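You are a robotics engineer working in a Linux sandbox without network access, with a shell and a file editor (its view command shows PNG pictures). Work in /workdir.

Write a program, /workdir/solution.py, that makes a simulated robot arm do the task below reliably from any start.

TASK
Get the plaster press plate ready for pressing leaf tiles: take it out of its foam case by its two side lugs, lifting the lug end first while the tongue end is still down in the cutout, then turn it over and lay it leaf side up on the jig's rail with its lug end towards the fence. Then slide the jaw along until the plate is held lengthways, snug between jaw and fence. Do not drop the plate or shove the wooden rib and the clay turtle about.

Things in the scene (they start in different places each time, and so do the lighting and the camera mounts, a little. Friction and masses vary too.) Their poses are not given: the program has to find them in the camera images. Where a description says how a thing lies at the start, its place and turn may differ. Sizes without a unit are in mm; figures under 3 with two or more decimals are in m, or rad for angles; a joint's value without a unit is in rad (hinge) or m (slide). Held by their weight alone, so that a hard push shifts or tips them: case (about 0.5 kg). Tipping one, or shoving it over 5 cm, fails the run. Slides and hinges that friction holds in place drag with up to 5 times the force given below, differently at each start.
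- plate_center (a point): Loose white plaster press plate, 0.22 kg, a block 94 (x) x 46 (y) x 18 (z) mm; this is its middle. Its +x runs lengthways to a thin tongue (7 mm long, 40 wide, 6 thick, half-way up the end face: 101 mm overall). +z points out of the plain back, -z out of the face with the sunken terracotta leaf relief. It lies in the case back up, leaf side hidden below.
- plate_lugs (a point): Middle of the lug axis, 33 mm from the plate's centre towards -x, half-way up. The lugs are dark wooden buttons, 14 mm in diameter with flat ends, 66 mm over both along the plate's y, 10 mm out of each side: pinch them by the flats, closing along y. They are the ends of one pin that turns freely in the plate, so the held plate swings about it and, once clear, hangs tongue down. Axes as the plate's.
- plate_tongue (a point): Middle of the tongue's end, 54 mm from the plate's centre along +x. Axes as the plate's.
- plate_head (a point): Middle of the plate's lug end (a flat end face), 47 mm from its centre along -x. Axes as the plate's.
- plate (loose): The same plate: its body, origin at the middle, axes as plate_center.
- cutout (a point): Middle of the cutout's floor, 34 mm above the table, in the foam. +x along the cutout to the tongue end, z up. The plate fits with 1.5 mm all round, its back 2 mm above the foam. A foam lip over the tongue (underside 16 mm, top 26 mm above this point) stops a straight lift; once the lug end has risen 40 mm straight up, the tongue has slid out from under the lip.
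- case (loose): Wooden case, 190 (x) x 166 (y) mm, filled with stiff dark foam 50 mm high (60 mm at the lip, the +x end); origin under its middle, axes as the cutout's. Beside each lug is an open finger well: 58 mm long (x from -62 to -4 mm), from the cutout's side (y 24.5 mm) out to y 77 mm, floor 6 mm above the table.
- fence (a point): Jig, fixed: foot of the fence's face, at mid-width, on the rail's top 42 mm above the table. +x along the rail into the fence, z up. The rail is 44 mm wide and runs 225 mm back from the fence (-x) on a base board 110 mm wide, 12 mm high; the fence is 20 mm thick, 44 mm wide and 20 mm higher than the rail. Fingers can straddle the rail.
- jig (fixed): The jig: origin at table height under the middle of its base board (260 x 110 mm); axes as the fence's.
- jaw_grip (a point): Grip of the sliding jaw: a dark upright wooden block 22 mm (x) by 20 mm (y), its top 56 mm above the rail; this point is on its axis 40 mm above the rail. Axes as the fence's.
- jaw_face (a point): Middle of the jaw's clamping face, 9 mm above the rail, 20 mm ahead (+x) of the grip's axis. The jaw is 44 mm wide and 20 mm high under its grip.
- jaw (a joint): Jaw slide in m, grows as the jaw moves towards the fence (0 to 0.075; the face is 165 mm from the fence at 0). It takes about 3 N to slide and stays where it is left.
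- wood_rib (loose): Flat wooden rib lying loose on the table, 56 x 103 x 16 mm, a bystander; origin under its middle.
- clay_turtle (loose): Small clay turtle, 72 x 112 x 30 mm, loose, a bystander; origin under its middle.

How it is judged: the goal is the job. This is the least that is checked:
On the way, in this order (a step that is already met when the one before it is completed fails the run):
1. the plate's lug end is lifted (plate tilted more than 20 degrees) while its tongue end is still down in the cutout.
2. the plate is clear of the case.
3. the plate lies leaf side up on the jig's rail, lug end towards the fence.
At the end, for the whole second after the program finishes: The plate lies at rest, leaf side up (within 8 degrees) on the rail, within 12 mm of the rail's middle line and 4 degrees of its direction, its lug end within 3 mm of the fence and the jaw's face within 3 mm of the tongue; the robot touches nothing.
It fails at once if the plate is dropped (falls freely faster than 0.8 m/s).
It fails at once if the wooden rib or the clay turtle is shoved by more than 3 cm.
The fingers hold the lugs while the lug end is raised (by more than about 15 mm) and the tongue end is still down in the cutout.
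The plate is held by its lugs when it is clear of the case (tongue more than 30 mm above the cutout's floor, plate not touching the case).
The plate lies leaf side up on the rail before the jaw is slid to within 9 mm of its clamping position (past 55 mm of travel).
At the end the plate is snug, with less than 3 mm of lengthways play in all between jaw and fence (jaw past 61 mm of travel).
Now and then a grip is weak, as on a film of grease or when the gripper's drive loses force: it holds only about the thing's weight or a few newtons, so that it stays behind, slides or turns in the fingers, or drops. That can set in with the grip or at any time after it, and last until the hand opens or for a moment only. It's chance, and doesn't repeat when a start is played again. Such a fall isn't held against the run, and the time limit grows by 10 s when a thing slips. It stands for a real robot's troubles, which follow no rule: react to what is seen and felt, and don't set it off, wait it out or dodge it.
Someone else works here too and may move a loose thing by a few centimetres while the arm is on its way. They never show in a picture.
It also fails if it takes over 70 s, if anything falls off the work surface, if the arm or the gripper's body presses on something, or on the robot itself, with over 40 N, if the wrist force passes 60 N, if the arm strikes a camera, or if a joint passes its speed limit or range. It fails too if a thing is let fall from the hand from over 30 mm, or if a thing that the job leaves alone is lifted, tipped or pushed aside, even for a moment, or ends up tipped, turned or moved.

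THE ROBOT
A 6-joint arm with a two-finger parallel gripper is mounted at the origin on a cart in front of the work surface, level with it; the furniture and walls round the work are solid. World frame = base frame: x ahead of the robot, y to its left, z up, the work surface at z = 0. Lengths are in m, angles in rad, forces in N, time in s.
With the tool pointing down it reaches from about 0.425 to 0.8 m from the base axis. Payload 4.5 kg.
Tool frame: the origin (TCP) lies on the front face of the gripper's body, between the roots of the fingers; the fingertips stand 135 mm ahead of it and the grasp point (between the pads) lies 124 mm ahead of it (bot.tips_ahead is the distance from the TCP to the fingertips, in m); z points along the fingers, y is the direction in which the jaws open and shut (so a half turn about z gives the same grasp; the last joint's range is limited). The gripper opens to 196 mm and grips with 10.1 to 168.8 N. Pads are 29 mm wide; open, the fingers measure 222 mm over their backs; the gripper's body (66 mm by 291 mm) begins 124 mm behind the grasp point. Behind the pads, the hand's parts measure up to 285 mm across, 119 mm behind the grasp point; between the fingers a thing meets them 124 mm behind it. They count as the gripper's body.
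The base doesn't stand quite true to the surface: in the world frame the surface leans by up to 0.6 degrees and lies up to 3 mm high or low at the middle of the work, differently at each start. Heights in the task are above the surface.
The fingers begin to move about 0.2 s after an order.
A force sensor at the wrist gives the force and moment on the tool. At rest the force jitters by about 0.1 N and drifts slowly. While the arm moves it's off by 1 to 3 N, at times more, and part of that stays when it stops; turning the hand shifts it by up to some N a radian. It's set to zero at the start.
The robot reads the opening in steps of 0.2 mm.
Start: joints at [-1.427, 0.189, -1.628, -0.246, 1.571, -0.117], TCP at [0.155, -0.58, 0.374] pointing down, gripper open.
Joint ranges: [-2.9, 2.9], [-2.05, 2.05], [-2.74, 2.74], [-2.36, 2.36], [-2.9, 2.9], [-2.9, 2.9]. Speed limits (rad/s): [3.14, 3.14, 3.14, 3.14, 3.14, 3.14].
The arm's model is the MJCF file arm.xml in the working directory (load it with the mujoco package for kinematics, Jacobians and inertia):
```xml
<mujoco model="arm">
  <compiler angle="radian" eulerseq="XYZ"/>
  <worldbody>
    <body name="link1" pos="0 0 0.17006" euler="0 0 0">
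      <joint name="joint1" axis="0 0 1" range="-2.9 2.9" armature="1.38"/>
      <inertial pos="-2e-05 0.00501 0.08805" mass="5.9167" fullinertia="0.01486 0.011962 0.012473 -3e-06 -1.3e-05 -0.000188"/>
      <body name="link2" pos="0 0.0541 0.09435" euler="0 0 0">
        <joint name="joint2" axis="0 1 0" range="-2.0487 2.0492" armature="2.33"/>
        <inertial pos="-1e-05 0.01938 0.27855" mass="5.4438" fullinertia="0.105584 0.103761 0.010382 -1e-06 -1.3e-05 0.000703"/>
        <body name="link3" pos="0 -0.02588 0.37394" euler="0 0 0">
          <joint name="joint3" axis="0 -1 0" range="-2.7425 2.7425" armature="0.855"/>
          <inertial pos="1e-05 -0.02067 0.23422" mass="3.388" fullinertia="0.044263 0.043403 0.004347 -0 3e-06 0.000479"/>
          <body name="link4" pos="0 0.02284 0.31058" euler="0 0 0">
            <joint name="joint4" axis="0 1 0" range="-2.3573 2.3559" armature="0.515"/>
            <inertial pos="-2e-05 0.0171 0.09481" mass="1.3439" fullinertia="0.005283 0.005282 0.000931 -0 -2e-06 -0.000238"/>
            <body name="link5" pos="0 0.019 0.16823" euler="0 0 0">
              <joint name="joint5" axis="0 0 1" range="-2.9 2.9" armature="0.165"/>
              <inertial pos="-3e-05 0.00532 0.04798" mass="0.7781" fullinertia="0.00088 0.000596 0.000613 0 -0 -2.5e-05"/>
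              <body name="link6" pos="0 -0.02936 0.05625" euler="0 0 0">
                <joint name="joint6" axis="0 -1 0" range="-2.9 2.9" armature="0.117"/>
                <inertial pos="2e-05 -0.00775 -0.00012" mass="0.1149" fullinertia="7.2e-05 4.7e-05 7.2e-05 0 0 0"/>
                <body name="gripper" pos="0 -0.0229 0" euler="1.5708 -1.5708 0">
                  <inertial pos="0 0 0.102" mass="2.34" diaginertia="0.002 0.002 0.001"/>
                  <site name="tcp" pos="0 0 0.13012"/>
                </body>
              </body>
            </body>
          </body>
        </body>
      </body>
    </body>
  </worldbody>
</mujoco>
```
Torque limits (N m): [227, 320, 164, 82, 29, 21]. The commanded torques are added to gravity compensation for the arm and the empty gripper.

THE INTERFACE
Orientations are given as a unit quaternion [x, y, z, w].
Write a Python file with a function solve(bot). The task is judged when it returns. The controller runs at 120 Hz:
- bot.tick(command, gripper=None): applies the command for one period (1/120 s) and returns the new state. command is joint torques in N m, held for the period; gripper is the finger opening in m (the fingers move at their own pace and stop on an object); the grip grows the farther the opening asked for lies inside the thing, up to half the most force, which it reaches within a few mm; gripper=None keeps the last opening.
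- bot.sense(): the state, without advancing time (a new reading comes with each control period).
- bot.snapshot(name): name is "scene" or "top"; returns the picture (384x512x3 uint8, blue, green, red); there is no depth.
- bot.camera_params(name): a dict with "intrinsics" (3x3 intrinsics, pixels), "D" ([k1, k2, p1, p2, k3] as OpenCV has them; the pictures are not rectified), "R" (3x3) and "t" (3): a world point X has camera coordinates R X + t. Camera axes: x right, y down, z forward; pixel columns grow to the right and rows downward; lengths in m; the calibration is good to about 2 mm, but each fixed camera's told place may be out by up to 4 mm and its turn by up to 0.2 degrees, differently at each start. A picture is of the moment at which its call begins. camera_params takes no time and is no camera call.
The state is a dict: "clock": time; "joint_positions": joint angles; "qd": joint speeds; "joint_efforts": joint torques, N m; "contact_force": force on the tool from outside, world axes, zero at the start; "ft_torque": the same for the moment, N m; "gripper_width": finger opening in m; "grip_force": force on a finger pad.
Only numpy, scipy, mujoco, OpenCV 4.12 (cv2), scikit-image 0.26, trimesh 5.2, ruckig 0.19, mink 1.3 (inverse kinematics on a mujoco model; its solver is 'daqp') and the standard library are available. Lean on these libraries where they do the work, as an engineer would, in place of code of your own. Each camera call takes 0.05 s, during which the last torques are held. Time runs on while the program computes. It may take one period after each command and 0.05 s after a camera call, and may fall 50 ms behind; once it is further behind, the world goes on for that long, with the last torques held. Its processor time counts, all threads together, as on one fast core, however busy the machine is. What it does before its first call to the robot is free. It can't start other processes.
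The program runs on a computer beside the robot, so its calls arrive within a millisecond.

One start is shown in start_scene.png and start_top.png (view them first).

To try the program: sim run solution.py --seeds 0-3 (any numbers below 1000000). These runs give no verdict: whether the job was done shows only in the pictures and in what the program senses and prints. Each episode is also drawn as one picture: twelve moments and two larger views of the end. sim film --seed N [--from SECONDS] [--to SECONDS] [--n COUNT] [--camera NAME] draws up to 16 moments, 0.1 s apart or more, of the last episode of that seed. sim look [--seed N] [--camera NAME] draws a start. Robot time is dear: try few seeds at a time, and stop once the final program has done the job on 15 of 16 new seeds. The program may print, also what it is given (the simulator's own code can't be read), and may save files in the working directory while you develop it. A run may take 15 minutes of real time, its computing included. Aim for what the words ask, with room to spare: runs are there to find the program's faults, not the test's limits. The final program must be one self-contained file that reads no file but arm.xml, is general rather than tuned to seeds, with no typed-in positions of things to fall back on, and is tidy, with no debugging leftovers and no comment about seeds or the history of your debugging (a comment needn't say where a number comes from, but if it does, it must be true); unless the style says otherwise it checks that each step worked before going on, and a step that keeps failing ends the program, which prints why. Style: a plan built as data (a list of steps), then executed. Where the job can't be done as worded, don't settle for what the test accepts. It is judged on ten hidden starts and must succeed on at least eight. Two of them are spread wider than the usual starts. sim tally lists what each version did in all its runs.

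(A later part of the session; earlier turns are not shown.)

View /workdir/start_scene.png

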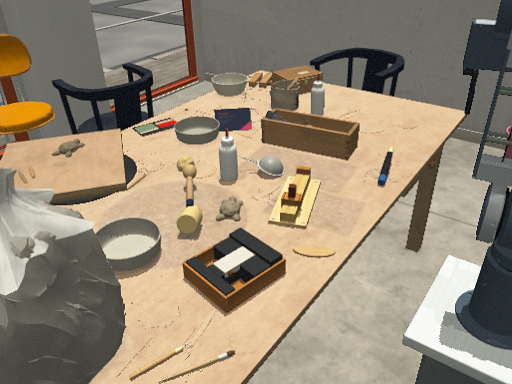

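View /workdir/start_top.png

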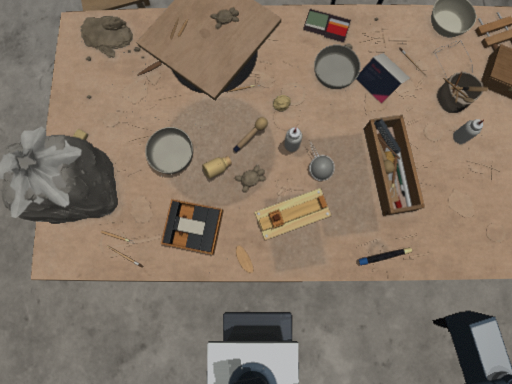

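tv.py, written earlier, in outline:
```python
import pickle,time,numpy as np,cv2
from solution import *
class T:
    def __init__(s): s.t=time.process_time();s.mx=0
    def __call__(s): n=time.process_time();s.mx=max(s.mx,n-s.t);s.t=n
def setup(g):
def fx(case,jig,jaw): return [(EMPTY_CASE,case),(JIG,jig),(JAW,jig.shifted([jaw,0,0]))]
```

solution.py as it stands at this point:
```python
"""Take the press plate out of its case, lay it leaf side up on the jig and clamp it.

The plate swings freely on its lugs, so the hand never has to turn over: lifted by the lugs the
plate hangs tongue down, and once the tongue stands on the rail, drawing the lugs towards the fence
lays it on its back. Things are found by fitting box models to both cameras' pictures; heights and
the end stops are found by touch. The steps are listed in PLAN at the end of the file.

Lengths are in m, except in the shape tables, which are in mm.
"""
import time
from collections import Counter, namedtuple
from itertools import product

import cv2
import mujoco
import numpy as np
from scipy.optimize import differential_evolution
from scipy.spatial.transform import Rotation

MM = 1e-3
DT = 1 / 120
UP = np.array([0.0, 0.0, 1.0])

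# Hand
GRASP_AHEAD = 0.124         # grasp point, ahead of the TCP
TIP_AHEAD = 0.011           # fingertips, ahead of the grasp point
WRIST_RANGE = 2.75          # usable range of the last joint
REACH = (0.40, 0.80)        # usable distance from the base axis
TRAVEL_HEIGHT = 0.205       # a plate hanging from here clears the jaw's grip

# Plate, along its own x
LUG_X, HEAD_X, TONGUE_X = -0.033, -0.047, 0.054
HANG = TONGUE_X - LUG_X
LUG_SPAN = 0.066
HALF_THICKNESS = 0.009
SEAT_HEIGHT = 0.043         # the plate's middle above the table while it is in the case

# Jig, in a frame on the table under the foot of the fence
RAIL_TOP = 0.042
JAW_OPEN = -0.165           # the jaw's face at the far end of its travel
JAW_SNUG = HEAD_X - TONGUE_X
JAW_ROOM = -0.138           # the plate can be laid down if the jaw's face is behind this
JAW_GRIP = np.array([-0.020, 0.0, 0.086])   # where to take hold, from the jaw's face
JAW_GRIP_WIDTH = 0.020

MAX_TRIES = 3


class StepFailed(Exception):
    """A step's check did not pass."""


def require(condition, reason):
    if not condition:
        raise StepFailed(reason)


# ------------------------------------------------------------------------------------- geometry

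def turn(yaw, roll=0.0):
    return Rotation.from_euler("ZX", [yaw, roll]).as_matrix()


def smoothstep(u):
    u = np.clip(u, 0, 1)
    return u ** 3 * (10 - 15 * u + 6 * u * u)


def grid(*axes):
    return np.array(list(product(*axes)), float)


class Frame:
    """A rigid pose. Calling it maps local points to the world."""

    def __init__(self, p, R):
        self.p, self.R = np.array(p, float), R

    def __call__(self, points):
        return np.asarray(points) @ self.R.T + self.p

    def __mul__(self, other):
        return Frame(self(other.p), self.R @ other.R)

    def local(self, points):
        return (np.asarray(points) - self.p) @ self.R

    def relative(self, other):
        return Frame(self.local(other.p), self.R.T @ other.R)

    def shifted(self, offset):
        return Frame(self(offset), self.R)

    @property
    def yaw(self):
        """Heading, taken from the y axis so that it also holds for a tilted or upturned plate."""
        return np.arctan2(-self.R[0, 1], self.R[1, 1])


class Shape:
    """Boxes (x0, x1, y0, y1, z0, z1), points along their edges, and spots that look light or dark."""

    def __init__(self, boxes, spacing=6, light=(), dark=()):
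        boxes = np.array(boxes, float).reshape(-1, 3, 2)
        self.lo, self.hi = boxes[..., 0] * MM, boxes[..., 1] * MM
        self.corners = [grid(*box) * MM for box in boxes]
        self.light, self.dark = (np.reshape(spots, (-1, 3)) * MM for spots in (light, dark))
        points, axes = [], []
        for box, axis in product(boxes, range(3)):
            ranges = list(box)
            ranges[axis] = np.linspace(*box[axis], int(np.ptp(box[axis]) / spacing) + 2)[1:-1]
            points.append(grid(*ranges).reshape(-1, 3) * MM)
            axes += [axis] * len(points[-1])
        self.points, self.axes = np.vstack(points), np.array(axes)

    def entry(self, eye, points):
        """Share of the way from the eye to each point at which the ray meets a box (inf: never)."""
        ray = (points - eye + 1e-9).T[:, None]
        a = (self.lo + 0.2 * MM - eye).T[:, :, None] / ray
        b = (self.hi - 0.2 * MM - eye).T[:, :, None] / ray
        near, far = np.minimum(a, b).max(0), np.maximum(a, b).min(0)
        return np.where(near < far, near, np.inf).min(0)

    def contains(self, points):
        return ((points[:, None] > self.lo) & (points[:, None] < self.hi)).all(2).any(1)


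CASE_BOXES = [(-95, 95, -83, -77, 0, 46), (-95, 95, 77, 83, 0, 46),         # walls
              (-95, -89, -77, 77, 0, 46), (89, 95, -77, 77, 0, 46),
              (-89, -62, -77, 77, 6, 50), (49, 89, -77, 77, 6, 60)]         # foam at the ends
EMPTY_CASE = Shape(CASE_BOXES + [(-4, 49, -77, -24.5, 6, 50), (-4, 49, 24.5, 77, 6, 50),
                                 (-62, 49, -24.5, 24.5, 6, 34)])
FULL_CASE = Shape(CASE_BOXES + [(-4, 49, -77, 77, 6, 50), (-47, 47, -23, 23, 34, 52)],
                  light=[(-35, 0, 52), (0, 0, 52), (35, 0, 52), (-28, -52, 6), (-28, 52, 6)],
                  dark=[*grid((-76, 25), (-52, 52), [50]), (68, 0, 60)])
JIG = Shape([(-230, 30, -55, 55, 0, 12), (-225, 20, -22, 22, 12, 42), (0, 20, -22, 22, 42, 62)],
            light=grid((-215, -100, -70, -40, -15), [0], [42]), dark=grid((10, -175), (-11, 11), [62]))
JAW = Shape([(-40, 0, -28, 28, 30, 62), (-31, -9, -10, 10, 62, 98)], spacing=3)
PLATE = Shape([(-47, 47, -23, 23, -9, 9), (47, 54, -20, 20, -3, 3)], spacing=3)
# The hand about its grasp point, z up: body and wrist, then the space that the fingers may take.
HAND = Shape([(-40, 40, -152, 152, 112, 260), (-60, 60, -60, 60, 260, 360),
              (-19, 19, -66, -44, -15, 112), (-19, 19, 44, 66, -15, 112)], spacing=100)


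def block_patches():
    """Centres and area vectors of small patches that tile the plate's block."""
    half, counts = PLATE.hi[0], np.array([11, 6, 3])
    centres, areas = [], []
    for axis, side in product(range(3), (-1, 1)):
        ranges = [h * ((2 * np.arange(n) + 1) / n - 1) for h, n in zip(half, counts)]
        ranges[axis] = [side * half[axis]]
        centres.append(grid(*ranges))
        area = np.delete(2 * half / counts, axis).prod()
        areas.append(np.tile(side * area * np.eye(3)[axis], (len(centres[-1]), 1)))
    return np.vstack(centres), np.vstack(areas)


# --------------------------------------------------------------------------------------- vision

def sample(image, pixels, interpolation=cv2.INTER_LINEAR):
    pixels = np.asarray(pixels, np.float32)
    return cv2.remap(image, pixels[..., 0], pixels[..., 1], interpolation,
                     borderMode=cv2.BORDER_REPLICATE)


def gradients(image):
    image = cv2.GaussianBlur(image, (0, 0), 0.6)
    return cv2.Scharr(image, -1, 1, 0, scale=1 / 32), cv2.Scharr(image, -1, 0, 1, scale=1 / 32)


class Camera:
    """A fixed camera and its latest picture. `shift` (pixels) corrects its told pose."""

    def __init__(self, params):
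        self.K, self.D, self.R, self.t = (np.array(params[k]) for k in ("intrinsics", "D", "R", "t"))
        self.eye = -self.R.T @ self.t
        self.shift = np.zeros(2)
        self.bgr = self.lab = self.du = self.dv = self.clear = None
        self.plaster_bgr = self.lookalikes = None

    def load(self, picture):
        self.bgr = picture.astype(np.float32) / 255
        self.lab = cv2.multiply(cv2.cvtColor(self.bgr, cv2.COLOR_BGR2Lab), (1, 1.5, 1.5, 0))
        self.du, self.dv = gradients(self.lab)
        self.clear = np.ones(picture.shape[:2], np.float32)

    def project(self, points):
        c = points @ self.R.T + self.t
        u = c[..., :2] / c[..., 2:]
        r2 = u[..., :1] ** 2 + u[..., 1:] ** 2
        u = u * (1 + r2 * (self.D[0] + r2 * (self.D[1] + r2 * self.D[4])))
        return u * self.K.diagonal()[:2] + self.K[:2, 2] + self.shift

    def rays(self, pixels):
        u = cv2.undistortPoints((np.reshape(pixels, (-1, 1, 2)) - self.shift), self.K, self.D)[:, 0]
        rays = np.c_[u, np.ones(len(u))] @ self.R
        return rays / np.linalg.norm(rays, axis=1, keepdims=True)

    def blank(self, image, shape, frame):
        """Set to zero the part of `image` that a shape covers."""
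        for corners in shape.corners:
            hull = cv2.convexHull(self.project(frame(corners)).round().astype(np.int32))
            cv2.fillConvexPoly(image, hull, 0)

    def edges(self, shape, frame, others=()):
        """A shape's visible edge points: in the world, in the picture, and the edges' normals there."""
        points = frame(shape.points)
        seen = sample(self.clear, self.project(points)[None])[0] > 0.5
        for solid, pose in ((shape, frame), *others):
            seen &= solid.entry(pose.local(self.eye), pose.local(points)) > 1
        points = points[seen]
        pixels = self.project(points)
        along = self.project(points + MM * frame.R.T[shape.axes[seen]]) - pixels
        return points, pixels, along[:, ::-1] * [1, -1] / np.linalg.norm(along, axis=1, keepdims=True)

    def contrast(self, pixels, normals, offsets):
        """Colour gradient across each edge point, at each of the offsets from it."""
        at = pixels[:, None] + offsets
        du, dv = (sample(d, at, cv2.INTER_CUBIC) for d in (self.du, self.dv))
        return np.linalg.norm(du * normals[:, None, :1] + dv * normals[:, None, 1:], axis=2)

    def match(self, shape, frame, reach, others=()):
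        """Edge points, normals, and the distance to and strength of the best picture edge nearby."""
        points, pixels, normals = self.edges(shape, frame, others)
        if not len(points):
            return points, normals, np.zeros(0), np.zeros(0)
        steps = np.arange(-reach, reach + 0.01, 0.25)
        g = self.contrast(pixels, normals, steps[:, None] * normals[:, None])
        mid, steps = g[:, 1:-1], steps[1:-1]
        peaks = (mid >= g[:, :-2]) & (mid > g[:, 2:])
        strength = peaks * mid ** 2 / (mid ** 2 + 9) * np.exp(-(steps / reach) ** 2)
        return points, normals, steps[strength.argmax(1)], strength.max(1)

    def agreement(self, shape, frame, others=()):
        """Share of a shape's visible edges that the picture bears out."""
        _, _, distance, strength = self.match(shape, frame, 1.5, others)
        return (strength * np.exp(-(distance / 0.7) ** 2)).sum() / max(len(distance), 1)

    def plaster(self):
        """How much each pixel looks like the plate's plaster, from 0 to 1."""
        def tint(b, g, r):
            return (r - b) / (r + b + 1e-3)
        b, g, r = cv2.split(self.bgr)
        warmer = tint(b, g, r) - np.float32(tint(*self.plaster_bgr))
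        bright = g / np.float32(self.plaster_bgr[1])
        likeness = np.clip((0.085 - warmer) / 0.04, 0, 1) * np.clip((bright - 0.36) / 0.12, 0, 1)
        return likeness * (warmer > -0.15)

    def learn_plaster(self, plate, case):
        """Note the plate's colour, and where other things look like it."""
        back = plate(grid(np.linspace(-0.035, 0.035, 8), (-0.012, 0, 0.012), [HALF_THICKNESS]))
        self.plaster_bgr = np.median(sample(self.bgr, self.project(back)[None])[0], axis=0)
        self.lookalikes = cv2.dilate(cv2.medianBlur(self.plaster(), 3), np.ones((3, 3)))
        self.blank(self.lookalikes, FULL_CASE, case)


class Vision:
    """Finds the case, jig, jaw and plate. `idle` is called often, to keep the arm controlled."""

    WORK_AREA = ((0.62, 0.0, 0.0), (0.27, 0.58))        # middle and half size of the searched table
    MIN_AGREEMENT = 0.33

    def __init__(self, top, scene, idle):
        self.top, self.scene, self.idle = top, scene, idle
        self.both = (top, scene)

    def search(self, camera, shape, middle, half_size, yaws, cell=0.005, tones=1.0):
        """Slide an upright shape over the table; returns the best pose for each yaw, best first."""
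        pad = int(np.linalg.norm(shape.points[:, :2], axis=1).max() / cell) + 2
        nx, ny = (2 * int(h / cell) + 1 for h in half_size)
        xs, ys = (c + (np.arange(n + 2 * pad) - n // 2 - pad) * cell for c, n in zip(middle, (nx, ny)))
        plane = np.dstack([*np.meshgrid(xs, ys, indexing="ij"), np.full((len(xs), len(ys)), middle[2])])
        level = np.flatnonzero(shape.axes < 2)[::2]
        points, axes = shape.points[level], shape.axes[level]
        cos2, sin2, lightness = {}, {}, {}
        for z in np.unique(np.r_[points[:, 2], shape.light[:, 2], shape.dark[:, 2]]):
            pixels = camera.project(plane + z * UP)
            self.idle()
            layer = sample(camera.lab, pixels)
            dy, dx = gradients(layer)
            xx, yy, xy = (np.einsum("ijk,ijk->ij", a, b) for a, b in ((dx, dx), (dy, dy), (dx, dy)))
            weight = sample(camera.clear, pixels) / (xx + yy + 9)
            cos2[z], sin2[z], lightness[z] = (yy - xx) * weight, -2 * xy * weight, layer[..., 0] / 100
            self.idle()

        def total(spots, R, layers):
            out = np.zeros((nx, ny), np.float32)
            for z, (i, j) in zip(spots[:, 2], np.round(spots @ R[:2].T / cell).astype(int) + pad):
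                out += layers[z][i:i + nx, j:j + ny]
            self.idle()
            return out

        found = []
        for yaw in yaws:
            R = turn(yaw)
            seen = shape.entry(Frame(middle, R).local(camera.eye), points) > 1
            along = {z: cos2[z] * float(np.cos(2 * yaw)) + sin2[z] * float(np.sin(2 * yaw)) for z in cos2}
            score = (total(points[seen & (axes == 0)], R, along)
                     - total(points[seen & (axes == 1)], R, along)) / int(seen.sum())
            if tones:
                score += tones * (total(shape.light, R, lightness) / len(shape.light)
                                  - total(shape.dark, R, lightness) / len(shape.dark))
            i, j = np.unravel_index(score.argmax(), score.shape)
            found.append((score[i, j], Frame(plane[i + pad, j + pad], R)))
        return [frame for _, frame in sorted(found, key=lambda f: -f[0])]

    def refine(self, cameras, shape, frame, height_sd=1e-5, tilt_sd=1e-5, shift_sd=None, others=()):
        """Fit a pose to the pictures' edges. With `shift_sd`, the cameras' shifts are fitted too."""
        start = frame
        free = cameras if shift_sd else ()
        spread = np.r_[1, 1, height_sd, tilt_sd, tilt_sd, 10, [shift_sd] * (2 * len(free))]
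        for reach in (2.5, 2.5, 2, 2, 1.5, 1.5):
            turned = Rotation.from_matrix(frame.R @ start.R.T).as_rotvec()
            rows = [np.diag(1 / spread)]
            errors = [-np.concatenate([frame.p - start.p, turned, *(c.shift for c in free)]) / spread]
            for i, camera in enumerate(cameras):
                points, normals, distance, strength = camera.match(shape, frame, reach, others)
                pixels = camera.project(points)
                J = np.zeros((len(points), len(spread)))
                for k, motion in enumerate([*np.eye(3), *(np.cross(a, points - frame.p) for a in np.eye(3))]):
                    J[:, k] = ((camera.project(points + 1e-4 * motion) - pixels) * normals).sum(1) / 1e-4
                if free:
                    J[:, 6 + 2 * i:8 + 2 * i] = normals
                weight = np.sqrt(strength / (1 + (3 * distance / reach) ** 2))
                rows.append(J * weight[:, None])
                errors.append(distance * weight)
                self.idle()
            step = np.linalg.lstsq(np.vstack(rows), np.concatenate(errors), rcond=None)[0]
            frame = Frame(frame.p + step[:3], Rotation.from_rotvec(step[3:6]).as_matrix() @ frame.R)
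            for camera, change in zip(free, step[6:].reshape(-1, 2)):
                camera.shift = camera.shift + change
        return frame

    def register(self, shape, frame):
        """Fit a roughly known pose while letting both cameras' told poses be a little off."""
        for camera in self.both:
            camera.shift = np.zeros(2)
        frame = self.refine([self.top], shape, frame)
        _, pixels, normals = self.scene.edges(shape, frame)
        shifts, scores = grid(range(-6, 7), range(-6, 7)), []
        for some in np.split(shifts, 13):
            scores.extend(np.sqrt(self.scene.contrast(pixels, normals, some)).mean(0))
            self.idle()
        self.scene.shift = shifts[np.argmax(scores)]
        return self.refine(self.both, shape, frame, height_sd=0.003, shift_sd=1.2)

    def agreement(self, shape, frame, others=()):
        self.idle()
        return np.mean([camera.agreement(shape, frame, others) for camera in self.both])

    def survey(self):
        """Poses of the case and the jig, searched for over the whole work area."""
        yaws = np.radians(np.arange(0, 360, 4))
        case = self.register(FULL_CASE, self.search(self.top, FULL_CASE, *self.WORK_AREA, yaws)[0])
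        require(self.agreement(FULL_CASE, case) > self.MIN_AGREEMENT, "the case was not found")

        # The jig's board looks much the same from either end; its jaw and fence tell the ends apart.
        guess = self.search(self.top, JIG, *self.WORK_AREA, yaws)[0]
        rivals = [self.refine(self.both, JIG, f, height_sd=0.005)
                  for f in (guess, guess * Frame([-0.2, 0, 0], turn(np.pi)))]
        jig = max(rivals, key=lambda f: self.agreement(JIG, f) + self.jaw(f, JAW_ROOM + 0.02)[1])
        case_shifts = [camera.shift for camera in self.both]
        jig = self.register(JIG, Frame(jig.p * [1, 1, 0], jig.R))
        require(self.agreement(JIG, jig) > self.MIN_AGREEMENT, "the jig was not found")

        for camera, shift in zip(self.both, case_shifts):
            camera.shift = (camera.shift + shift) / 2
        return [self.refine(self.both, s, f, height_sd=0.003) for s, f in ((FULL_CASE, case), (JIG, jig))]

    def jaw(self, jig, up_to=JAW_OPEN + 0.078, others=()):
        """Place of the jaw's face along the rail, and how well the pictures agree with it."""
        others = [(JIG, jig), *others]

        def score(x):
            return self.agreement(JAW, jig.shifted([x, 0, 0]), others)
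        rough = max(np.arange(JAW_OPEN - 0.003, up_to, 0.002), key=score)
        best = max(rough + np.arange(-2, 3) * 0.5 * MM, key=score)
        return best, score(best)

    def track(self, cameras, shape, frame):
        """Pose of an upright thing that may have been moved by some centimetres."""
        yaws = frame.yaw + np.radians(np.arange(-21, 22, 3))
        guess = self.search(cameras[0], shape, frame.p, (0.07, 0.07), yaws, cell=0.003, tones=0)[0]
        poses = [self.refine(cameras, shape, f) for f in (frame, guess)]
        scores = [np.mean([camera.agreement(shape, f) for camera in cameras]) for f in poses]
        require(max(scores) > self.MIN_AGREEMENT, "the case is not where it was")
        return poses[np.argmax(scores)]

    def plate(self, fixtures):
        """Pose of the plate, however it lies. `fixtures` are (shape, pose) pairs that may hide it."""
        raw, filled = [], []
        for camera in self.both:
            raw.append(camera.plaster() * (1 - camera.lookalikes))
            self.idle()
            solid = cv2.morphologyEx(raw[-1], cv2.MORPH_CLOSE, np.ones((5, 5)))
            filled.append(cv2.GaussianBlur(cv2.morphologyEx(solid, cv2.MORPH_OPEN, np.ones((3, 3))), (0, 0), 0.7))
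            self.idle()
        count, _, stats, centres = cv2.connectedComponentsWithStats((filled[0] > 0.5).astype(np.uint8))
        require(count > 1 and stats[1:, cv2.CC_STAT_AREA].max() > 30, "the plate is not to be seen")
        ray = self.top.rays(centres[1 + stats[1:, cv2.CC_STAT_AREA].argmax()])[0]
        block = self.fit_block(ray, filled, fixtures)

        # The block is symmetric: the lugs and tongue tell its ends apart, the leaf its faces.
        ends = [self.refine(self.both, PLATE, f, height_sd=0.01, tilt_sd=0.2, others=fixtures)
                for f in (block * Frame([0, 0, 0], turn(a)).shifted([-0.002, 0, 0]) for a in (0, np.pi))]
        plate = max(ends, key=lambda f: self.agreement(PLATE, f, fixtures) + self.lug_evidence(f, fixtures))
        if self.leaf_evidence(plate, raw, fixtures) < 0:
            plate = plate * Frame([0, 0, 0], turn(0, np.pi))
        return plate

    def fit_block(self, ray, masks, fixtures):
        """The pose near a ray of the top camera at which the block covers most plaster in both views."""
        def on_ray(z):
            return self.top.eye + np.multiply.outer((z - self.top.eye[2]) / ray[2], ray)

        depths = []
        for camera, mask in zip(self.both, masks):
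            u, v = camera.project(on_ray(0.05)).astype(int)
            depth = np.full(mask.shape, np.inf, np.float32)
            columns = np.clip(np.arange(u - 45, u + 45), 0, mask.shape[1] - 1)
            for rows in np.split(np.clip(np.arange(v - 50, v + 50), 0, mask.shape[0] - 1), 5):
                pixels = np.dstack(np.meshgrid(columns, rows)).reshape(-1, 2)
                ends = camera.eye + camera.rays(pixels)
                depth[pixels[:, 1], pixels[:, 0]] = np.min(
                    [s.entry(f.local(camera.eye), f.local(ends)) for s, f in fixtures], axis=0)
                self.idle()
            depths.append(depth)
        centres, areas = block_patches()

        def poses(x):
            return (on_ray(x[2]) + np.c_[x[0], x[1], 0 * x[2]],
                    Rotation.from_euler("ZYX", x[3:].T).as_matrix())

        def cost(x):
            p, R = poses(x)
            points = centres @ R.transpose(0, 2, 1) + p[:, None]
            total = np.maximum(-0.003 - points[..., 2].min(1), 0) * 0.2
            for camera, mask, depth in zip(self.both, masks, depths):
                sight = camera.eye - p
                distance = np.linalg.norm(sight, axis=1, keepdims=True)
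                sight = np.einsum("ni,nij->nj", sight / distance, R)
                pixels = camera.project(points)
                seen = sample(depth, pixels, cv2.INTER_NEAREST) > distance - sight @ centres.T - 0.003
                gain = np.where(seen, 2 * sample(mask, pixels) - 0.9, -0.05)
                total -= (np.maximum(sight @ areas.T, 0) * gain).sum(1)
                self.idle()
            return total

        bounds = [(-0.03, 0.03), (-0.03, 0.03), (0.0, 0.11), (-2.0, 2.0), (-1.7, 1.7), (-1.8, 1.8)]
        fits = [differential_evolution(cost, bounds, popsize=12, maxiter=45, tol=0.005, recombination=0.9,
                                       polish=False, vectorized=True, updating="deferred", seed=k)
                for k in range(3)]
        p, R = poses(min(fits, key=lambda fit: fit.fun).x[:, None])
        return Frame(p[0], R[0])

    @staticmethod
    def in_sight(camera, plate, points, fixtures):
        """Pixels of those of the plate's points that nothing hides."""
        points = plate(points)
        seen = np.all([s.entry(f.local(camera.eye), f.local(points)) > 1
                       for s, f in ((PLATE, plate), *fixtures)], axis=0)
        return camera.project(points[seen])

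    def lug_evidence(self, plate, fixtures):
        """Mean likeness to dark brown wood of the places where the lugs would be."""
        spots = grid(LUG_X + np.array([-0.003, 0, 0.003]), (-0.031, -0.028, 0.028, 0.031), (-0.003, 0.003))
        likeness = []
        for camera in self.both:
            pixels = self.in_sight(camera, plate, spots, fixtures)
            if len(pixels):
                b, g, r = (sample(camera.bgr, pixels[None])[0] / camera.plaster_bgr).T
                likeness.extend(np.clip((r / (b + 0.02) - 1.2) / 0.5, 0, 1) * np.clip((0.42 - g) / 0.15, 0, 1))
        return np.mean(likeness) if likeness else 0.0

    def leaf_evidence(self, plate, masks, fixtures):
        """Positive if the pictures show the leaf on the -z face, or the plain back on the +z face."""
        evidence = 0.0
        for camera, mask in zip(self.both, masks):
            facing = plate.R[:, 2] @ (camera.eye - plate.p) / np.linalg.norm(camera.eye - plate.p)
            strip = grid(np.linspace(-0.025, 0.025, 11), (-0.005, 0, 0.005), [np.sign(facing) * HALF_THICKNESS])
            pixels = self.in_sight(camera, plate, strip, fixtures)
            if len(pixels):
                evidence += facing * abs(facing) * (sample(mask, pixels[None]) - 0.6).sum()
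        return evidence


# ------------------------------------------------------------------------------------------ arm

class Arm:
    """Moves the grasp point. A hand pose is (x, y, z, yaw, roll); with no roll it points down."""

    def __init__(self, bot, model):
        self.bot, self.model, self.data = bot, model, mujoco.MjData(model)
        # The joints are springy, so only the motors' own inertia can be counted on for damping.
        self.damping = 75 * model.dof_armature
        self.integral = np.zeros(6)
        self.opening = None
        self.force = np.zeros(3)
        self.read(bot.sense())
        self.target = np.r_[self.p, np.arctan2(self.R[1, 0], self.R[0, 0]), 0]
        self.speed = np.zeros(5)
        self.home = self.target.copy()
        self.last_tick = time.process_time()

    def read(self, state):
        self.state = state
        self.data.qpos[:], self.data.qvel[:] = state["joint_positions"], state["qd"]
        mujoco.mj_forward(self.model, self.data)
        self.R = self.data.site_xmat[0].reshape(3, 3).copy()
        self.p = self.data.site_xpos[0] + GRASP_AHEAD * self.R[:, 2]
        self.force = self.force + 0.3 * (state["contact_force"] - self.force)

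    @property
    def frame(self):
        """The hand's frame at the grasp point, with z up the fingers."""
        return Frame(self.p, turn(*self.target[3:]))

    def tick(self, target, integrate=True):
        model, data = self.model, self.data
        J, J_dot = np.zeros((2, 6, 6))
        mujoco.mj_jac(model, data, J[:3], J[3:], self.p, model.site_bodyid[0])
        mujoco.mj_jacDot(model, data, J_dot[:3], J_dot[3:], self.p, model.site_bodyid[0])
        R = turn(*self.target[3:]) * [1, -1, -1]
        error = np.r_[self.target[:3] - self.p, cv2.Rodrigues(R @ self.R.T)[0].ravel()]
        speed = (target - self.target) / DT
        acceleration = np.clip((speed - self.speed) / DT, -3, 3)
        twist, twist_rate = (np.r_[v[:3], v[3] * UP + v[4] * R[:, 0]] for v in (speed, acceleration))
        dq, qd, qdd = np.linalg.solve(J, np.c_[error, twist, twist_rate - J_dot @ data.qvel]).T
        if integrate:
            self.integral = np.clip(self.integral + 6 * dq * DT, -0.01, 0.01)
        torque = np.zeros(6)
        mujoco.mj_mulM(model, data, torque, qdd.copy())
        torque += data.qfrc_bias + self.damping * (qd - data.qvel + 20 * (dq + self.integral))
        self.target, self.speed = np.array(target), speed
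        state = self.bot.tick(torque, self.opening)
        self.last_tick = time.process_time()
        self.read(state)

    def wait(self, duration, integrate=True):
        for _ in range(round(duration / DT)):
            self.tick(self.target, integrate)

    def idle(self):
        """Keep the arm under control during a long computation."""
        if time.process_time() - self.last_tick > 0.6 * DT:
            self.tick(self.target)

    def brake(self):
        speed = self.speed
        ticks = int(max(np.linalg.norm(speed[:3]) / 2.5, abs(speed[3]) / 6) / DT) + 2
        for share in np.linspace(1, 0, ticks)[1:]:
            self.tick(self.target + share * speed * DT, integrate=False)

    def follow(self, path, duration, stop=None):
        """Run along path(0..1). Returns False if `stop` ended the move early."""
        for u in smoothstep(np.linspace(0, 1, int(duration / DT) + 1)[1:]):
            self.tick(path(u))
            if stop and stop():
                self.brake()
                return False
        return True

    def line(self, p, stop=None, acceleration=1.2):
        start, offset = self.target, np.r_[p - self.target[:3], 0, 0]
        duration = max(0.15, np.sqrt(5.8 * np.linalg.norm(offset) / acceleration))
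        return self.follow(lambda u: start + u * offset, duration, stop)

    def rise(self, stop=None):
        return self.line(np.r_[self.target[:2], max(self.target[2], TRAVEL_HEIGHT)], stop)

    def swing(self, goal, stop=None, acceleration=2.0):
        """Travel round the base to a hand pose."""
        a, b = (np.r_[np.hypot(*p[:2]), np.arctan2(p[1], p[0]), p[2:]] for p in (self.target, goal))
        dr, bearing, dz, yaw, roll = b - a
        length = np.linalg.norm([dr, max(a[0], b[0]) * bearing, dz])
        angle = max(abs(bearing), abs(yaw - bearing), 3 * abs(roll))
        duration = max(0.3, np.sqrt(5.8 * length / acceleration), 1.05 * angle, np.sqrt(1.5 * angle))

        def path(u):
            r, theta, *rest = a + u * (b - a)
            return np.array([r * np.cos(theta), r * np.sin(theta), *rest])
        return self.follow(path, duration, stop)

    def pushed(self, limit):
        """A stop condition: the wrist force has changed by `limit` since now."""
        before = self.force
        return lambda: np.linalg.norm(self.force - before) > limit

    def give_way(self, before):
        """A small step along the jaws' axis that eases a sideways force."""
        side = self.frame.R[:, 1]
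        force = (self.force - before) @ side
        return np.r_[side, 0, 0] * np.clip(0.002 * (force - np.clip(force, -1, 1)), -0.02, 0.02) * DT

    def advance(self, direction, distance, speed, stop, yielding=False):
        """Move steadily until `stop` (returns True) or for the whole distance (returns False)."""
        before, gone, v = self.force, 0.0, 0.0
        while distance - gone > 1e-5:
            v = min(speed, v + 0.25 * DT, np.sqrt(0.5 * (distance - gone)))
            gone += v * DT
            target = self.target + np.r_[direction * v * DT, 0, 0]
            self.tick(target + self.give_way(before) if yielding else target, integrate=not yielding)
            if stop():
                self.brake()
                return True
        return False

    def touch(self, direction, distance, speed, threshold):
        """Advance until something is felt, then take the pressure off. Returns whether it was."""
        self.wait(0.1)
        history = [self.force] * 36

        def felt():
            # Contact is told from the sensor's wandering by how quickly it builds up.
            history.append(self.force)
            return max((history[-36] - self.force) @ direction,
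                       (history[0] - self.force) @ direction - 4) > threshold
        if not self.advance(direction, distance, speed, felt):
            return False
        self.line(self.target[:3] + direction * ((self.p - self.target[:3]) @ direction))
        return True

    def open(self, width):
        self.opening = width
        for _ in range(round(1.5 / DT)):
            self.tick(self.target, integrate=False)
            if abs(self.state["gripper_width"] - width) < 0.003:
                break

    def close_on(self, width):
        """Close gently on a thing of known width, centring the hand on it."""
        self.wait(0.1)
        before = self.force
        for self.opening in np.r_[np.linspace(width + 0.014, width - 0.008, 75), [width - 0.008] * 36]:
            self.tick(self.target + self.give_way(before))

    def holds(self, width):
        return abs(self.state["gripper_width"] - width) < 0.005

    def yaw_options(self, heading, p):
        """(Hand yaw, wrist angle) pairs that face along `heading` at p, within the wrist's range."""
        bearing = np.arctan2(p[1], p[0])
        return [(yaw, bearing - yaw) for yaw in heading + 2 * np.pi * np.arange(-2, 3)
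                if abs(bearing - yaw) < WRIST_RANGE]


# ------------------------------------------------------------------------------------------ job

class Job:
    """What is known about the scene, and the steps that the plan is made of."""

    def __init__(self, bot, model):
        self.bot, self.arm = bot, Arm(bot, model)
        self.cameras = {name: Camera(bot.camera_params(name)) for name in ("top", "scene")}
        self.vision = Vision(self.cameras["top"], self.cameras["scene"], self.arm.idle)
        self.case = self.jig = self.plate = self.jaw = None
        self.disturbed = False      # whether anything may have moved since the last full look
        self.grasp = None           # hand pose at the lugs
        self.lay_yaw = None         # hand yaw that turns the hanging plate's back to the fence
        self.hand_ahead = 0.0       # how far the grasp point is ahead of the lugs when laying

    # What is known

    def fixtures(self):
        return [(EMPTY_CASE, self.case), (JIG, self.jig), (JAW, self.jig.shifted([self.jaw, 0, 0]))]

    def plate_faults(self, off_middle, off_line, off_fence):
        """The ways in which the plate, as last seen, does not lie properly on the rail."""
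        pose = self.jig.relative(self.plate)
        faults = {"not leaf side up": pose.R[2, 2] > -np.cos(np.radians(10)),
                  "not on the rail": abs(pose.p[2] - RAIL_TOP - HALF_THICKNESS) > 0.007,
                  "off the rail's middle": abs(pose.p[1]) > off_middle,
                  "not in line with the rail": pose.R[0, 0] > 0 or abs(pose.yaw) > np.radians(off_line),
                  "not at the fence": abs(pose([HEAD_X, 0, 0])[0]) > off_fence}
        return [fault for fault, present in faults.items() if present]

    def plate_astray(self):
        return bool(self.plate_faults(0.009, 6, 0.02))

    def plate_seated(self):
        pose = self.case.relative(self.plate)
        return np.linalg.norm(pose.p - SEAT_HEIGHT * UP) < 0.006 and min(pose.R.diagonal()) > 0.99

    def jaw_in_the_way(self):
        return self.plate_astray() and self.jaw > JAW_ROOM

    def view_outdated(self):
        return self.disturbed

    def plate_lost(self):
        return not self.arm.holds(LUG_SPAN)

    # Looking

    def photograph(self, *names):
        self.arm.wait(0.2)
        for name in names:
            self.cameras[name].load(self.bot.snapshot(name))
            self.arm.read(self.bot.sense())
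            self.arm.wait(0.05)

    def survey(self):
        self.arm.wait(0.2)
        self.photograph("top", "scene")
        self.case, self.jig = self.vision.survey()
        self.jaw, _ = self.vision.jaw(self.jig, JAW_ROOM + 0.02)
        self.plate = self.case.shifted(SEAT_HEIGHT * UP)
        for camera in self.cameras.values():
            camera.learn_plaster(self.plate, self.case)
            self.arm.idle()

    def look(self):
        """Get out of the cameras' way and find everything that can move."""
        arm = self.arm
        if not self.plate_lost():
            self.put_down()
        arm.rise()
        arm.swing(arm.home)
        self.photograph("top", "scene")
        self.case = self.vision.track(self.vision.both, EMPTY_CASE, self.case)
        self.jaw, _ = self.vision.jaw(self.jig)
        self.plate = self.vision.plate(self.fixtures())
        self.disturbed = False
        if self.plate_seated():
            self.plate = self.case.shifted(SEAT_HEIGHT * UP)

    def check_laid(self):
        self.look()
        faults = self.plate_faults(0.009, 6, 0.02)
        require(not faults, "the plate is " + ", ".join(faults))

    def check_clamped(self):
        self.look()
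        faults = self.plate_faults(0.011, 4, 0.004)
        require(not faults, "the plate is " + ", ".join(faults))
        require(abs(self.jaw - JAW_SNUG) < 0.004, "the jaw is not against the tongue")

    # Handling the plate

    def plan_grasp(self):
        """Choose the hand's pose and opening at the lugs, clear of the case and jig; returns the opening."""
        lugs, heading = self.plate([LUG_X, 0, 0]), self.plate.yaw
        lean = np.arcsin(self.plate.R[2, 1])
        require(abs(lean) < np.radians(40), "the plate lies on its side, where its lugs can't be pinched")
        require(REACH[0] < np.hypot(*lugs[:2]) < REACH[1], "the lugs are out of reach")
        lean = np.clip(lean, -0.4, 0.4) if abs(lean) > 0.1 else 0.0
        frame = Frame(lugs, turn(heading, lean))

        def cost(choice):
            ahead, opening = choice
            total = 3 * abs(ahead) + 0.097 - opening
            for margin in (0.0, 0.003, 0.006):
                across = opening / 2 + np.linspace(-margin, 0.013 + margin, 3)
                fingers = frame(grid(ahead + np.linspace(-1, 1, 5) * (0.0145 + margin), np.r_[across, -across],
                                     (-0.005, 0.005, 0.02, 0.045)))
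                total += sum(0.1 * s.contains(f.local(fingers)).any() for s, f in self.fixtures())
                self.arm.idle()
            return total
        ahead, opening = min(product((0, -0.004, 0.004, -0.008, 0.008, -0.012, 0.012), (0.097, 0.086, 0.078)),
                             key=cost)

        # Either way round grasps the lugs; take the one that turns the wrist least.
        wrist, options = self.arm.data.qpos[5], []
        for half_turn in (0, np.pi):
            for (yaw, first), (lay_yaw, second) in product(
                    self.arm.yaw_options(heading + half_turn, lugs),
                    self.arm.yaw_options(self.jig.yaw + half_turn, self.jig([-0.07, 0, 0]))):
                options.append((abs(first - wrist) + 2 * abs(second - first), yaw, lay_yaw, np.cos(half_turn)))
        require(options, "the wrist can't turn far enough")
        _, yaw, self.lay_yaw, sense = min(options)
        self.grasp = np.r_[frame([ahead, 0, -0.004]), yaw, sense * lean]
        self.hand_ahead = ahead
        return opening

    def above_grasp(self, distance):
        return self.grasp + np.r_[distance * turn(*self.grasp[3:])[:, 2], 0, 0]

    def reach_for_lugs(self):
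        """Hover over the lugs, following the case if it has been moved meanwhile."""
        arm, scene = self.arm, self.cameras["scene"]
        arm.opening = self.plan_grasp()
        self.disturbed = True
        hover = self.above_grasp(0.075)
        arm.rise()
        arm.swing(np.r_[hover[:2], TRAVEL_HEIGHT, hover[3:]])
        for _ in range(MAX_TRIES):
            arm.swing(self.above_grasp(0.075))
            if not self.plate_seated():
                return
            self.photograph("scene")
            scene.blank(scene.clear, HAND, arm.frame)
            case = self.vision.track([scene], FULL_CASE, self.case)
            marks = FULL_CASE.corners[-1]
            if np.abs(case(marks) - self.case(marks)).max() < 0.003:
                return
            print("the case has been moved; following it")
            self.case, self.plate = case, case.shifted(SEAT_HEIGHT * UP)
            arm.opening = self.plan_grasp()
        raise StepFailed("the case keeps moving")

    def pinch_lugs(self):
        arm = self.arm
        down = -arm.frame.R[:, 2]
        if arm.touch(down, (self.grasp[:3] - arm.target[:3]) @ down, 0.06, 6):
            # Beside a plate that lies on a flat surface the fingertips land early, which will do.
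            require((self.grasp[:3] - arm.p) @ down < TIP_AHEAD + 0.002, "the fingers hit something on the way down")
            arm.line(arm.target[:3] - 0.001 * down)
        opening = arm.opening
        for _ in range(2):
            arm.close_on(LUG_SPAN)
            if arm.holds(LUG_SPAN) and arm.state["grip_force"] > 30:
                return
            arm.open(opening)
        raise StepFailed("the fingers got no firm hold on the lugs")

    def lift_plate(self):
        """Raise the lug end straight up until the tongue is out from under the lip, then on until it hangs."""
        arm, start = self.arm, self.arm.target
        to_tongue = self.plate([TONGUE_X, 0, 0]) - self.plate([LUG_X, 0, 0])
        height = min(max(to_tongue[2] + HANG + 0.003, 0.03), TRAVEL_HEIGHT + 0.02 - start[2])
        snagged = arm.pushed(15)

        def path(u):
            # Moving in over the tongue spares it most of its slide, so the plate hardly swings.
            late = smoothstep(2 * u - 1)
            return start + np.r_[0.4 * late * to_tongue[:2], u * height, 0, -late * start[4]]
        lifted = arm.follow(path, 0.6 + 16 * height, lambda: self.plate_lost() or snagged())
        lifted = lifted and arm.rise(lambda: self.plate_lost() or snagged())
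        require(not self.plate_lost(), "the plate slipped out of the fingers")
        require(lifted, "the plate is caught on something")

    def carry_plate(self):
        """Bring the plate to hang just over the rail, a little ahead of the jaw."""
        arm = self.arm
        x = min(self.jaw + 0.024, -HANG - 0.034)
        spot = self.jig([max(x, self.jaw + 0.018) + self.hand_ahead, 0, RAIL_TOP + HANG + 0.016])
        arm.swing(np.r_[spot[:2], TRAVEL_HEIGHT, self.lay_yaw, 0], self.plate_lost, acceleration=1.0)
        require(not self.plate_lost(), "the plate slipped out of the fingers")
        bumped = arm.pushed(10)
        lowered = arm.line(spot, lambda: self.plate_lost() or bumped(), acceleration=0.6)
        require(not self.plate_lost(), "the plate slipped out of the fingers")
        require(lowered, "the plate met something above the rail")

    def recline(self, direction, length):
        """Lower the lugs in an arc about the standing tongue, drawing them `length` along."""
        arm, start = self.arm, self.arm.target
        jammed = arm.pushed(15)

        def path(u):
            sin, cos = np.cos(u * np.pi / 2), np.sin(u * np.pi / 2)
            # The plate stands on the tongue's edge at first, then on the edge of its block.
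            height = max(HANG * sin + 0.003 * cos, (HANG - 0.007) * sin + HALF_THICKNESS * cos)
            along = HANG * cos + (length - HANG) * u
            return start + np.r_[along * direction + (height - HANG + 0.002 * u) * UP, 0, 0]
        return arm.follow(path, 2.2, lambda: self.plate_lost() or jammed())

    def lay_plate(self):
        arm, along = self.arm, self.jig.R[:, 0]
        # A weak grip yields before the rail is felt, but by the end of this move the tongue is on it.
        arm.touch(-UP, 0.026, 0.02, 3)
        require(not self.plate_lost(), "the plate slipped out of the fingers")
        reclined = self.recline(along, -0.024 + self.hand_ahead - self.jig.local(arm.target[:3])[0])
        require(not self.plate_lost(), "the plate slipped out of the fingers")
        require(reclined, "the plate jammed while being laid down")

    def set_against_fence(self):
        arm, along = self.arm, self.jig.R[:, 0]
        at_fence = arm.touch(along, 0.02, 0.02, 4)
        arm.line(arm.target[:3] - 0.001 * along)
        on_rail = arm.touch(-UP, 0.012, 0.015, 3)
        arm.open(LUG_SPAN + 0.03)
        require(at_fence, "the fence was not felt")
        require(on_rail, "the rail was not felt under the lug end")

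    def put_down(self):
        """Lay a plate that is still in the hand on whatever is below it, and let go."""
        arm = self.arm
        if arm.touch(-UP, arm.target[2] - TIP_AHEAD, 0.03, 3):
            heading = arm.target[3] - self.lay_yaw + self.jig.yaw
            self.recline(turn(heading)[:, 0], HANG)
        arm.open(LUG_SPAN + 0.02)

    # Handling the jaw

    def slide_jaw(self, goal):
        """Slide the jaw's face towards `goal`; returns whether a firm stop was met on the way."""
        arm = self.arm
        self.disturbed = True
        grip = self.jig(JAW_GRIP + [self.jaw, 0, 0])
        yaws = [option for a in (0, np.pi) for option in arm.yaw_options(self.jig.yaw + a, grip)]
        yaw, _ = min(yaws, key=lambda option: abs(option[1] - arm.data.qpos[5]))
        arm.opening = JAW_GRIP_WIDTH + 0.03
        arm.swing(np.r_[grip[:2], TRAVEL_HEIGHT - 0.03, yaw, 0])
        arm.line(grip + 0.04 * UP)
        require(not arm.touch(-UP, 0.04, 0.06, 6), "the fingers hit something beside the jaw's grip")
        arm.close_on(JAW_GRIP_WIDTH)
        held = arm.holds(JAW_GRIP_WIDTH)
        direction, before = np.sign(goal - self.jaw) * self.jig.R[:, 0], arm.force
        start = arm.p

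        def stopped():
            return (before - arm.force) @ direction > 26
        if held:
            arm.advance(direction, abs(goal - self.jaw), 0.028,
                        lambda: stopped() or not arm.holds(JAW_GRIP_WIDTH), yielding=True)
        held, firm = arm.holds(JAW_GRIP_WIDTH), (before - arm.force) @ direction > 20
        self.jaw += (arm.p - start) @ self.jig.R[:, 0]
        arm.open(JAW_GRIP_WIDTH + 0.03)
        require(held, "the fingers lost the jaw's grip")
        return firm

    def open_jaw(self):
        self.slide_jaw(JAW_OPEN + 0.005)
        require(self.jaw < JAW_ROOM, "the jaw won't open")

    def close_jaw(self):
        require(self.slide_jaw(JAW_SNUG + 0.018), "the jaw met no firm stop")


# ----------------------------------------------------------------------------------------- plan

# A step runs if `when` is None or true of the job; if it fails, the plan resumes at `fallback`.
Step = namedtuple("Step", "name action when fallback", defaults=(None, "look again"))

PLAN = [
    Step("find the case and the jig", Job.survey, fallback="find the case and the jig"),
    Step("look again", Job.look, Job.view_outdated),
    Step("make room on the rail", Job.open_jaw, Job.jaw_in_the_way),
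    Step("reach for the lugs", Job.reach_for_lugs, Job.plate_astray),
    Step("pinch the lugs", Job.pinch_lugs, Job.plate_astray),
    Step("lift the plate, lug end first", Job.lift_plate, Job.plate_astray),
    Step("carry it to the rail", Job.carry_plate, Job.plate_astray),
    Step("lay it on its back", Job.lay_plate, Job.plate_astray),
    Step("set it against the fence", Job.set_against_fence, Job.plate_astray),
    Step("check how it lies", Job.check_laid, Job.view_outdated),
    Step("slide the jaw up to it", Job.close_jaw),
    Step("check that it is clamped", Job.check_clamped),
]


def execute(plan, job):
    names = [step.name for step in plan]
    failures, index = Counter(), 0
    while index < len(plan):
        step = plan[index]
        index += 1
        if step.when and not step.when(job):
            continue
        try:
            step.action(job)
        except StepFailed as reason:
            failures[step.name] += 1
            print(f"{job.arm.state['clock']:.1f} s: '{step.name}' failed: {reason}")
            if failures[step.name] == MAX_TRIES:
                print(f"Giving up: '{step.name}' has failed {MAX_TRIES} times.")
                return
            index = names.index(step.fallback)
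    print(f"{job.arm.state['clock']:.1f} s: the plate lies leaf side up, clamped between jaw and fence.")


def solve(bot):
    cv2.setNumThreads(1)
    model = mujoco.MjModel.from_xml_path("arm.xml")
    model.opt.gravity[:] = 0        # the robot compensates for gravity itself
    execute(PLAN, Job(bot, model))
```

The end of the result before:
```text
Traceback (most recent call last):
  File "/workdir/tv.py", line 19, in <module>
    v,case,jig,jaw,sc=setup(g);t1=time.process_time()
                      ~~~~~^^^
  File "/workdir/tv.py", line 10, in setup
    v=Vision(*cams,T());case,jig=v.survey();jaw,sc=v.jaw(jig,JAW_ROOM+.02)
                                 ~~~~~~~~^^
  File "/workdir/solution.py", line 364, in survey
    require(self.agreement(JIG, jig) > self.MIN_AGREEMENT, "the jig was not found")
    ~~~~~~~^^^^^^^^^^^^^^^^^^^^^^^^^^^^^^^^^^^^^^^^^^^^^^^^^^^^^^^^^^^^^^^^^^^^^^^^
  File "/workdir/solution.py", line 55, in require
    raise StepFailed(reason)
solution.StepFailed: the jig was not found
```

```bash
cd /workdir; cat > dbg.py <<'E'
from tv import *
np.set_printoptions(suppress=True,linewidth=200)
for i in (0,1,6):
    g=pickle.load(open(f'd/g{i}.pkl','rb'))
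    cams=[Camera(g[n+'_p']) for n in('top','scene')]
    for c,n in zip(cams,('top','scene')): c.load(g[n])
    v=Vision(*cams,T());yaws=np.radians(np.arange(0,360,4))
    for sh in FULL_CASE,JIG:
        for c in cams:c.shift=np.zeros(2)
        for f in v.search(v.top,sh,*v.WORK_AREA,yaws)[:3]:
            r=v.register(sh,f);print(i,*desc(f),*desc(r),[c.agreement(sh,r).round(2) for c in cams],[c.shift.round(1) for c in cams])
E
python dbg.py
```

```text
0 [535. 305.   0.] [-112.    0.    0.] [529.5 301.4   0.6] [-109.5    0.    -0. ] [np.float64(0.57), np.float64(0.62)] [array([-0.7, -1. ]), array([1.1, 0.5])]
0 [535. 300.   0.] [-108.    0.    0.] [529.5 301.4   0.7] [-109.5    0.    -0. ] [np.float64(0.57), np.float64(0.62)] [array([-0.7, -1. ]), array([1.1, 0.5])]
0 [530. 305.   0.] [-116.    0.    0.] [529.5 301.4   0.7] [-109.5    0.    -0. ] [np.float64(0.58), np.float64(0.63)] [array([-0.7, -1.1]), array([1.1, 0.5])]
0 [ 435. -450.    0.] [8. 0. 0.] [ 427.4 -448.5    3.6] [13.7  0.   0. ] [np.float64(0.15), np.float64(0.18)] [array([-2.5, -2.2]), array([ 3.1, -2.3])]
0 [ 460. -470.    0.] [-172.    0.    0.] [ 458.5 -477.3    5.1] [-173.9    0.    -0. ] [np.float64(0.13), np.float64(0.18)] [array([-3. , -1.1]), array([ 2.5, -4. ])]
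0 [ 430. -430.    0.] [12.  0.  0.] [ 423.6 -433.3    1.9] [14.2  0.   0. ] [np.float64(0.14), np.float64(0.18)] [array([-1.8, -2.4]), array([ 2.9, -1.2])]
1 [595. 265.   0.] [-72.   0.   0.] [603.5 254.7  -2.8] [-71.9   0.   -0. ] [np.float64(0.55), np.float64(0.62)] [array([-1.6,  1.6]), array([-0.1,  0.9])]
1 [595. 265.   0.] [-76.   0.   0.] [602.1 256.7  -2.3] [-72.4   0.   -0. ] [np.float64(0.55), np.float64(0.57)] [array([-1. ,  1.4]), array([0.1, 0.4])]
1 [605. 265.   0.] [-68.   0.   0.] [603.4 254.9  -2.7] [-71.8   0.   -0. ] [np.float64(0.55), np.float64(0.62)] [array([-1.5,  1.5]), array([-0. ,  0.8])]
1 [ 465. -490.    0.] [-168.    0.    0.] [ 463.1 -488.2    1.1] [-169.7   -0.    -0. ] [np.float64(0.14), np.float64(0.19)] [array([-0.6,  0. ]), array([ 0.4, -0.9])]
1 [ 430. -445.    0.] [12.  0.  0.] [ 429.6 -439.8    0.5] [14.1  0.   0. ] [np.float64(0.15), np.float64(0.17)] [array([-0.5, -0.5]), array([ 0.8, -0.2])]
1 [ 435. -460.    0.] [8. 0. 0.] [ 436.5 -465.3    1.7] [ 8.2 -0.  -0. ] [np.float64(0.13), np.float64(0.14)] [array([-0.7, -0.1]), array([ 0.6, -1.2])]
6 [520. 105.   0.] [-96.   0.   0.] [529.  105.    2.2] [-95.  -0.  -0.] [np.float64(0.53), np.float64(0.63)] [array([-0.3,  2.4]), array([-0.9, -0.4])]
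6 [525. 105.   0.] [-100.    0.    0.] [531.8 105.1   0.4] [-95.1  -0.   -0. ] [np.float64(0.61), np.float64(0.64)] [array([-0.2,  1.2]), array([-0. , -0.5])]
6 [525. 105.   0.] [-92.   0.   0.] [531.8 104.8   0.6] [-95.  -0.  -0.] [np.float64(0.61), np.float64(0.64)] [array([-0.2,  1.2]), array([-0.1, -0.4])]
6 [ 435. -455.    0.] [16.  0.  0.] [ 437.2 -456.3    1.1] [15.3  0.  -0. ] [np.float64(0.11), np.float64(0.18)] [array([-0.5, -0.3]), array([ 0.6, -0.7])]
6 [ 470. -500.    0.] [-164.    0.    0.] [ 468.4 -493.4   -0.2] [-164.3    0.     0. ] [np.float64(0.15), np.float64(0.24)] [array([-0.1, -0.1]), array([-0.1, -0.1])]
6 [ 640. -565.    0.] [-172.    0.    0.] [ 640.5 -555.3   -4.2] [-171.3    0.     0. ] [np.float64(0.31), np.float64(0.22)] [array([2.8, 0.7]), array([-2.4,  4.2])]
```

```bash
cd /workdir; python - <<'E'
s=open('solution.py').read()
s=s.replace('''                score += tones * (total(shape.light, R, lightness) / len(shape.light)
                                  - total(shape.dark, R, lightness) / len(shape.dark))
''','''                score += np.minimum(0.15, total(shape.light, R, lightness) / len(shape.light)
                                    - total(shape.dark, R, lightness) / len(shape.dark))
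''').replace("tones=1.0","tones=True").replace("tones=0)","tones=False)")
a=s.index("    def register(");b=s.index("    def jaw(self")
s=s[:a]+'''    def register(self, shape, frame):
        """Fit a roughly known pose while letting both cameras' told poses be a little off."""
        self.set_shifts(np.zeros((2, 2)))
        frame = self.refine([self.top], shape, frame)
        for camera, step in ((self.top, 0.4), (self.scene, 1.0)):
            _, pixels, normals = camera.edges(shape, frame)
            shifts, scores = step * grid(range(-6, 7), range(-6, 7)), []
            for some in np.split(shifts, 13):
                scores.extend(np.sqrt(camera.contrast(pixels, normals, some)).mean(0))
                self.idle()
            camera.shift = shifts[np.argmax(scores)]
        return self.refine(self.both, shape, frame, height_sd=0.003, shift_sd=1.2)

    def set_shifts(self, shifts):
        self.top.shift, self.scene.shift = np.array(shifts)

    def agreement(self, shape, frame, others=()):
        self.idle()
        return np.mean([camera.agreement(shape, frame, others) for camera in self.both])

    def locate(self, name, shape, bonus=lambda frame: 0):
        """Search the whole work area for a shape; returns its pose and the cameras' shifts."""
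        self.set_shifts(np.zeros((2, 2)))
        guesses = []
        for frame in self.search(self.top, shape, *self.WORK_AREA, np.radians(np.arange(0, 360, 4))):
            if all(np.linalg.norm(frame.p - other.p) > 0.04 or frame.R[:, 0] @ other.R[:, 0] < 0.9
                   for other in guesses):
                guesses.append(frame)
        fits = []
        for guess in guesses[:3]:
            frame = self.register(shape, guess)
            agreement = self.agreement(shape, frame)
            if agreement > self.MIN_AGREEMENT:
                fits.append((agreement + bonus(frame), frame, [camera.shift for camera in self.both]))
        require(fits, f"the {name} was not found")
        return max(fits, key=lambda fit: fit[0])[1:]

    def survey(self):
        """Poses of the case and the jig. Also settles the cameras' shifts."""
        case, case_shifts = self.locate("case", FULL_CASE)
        # The jig's board looks much the same from either end; the jaw tells the ends apart.
        jig, jig_shifts = self.locate("jig", JIG, lambda frame: self.jaw(frame, JAW_ROOM + 0.02)[1])
        self.set_shifts(np.mean([case_shifts, jig_shifts], axis=0))
        return [self.refine(self.both, s, f, height_sd=0.003) for s, f in ((FULL_CASE, case), (JIG, jig))]

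'''+s[b:]
open('solution.py','w').write(s)
E
python tv.py
```

```text
Traceback (most recent call last):
  File "/workdir/tv.py", line 19, in <module>
    v,case,jig,jaw,sc=setup(g);t1=time.process_time()
                      ~~~~~^^^
  File "/workdir/tv.py", line 10, in setup
    v=Vision(*cams,T());case,jig=v.survey();jaw,sc=v.jaw(jig,JAW_ROOM+.02)
                                 ~~~~~~~~^^
  File "/workdir/solution.py", line 375, in survey
    jig, jig_shifts = self.locate("jig", JIG, lambda frame: self.jaw(frame, JAW_ROOM + 0.02)[1])
                      ~~~~~~~~~~~^^^^^^^^^^^^^^^^^^^^^^^^^^^^^^^^^^^^^^^^^^^^^^^^^^^^^^^^^^^^^^^
  File "/workdir/solution.py", line 368, in locate
    require(fits, f"the {name} was not found")
    ~~~~~~~^^^^^^^^^^^^^^^^^^^^^^^^^^^^^^^^^^^
  File "/workdir/solution.py", line 55, in require
    raise StepFailed(reason)
solution.StepFailed: the jig was not found
```

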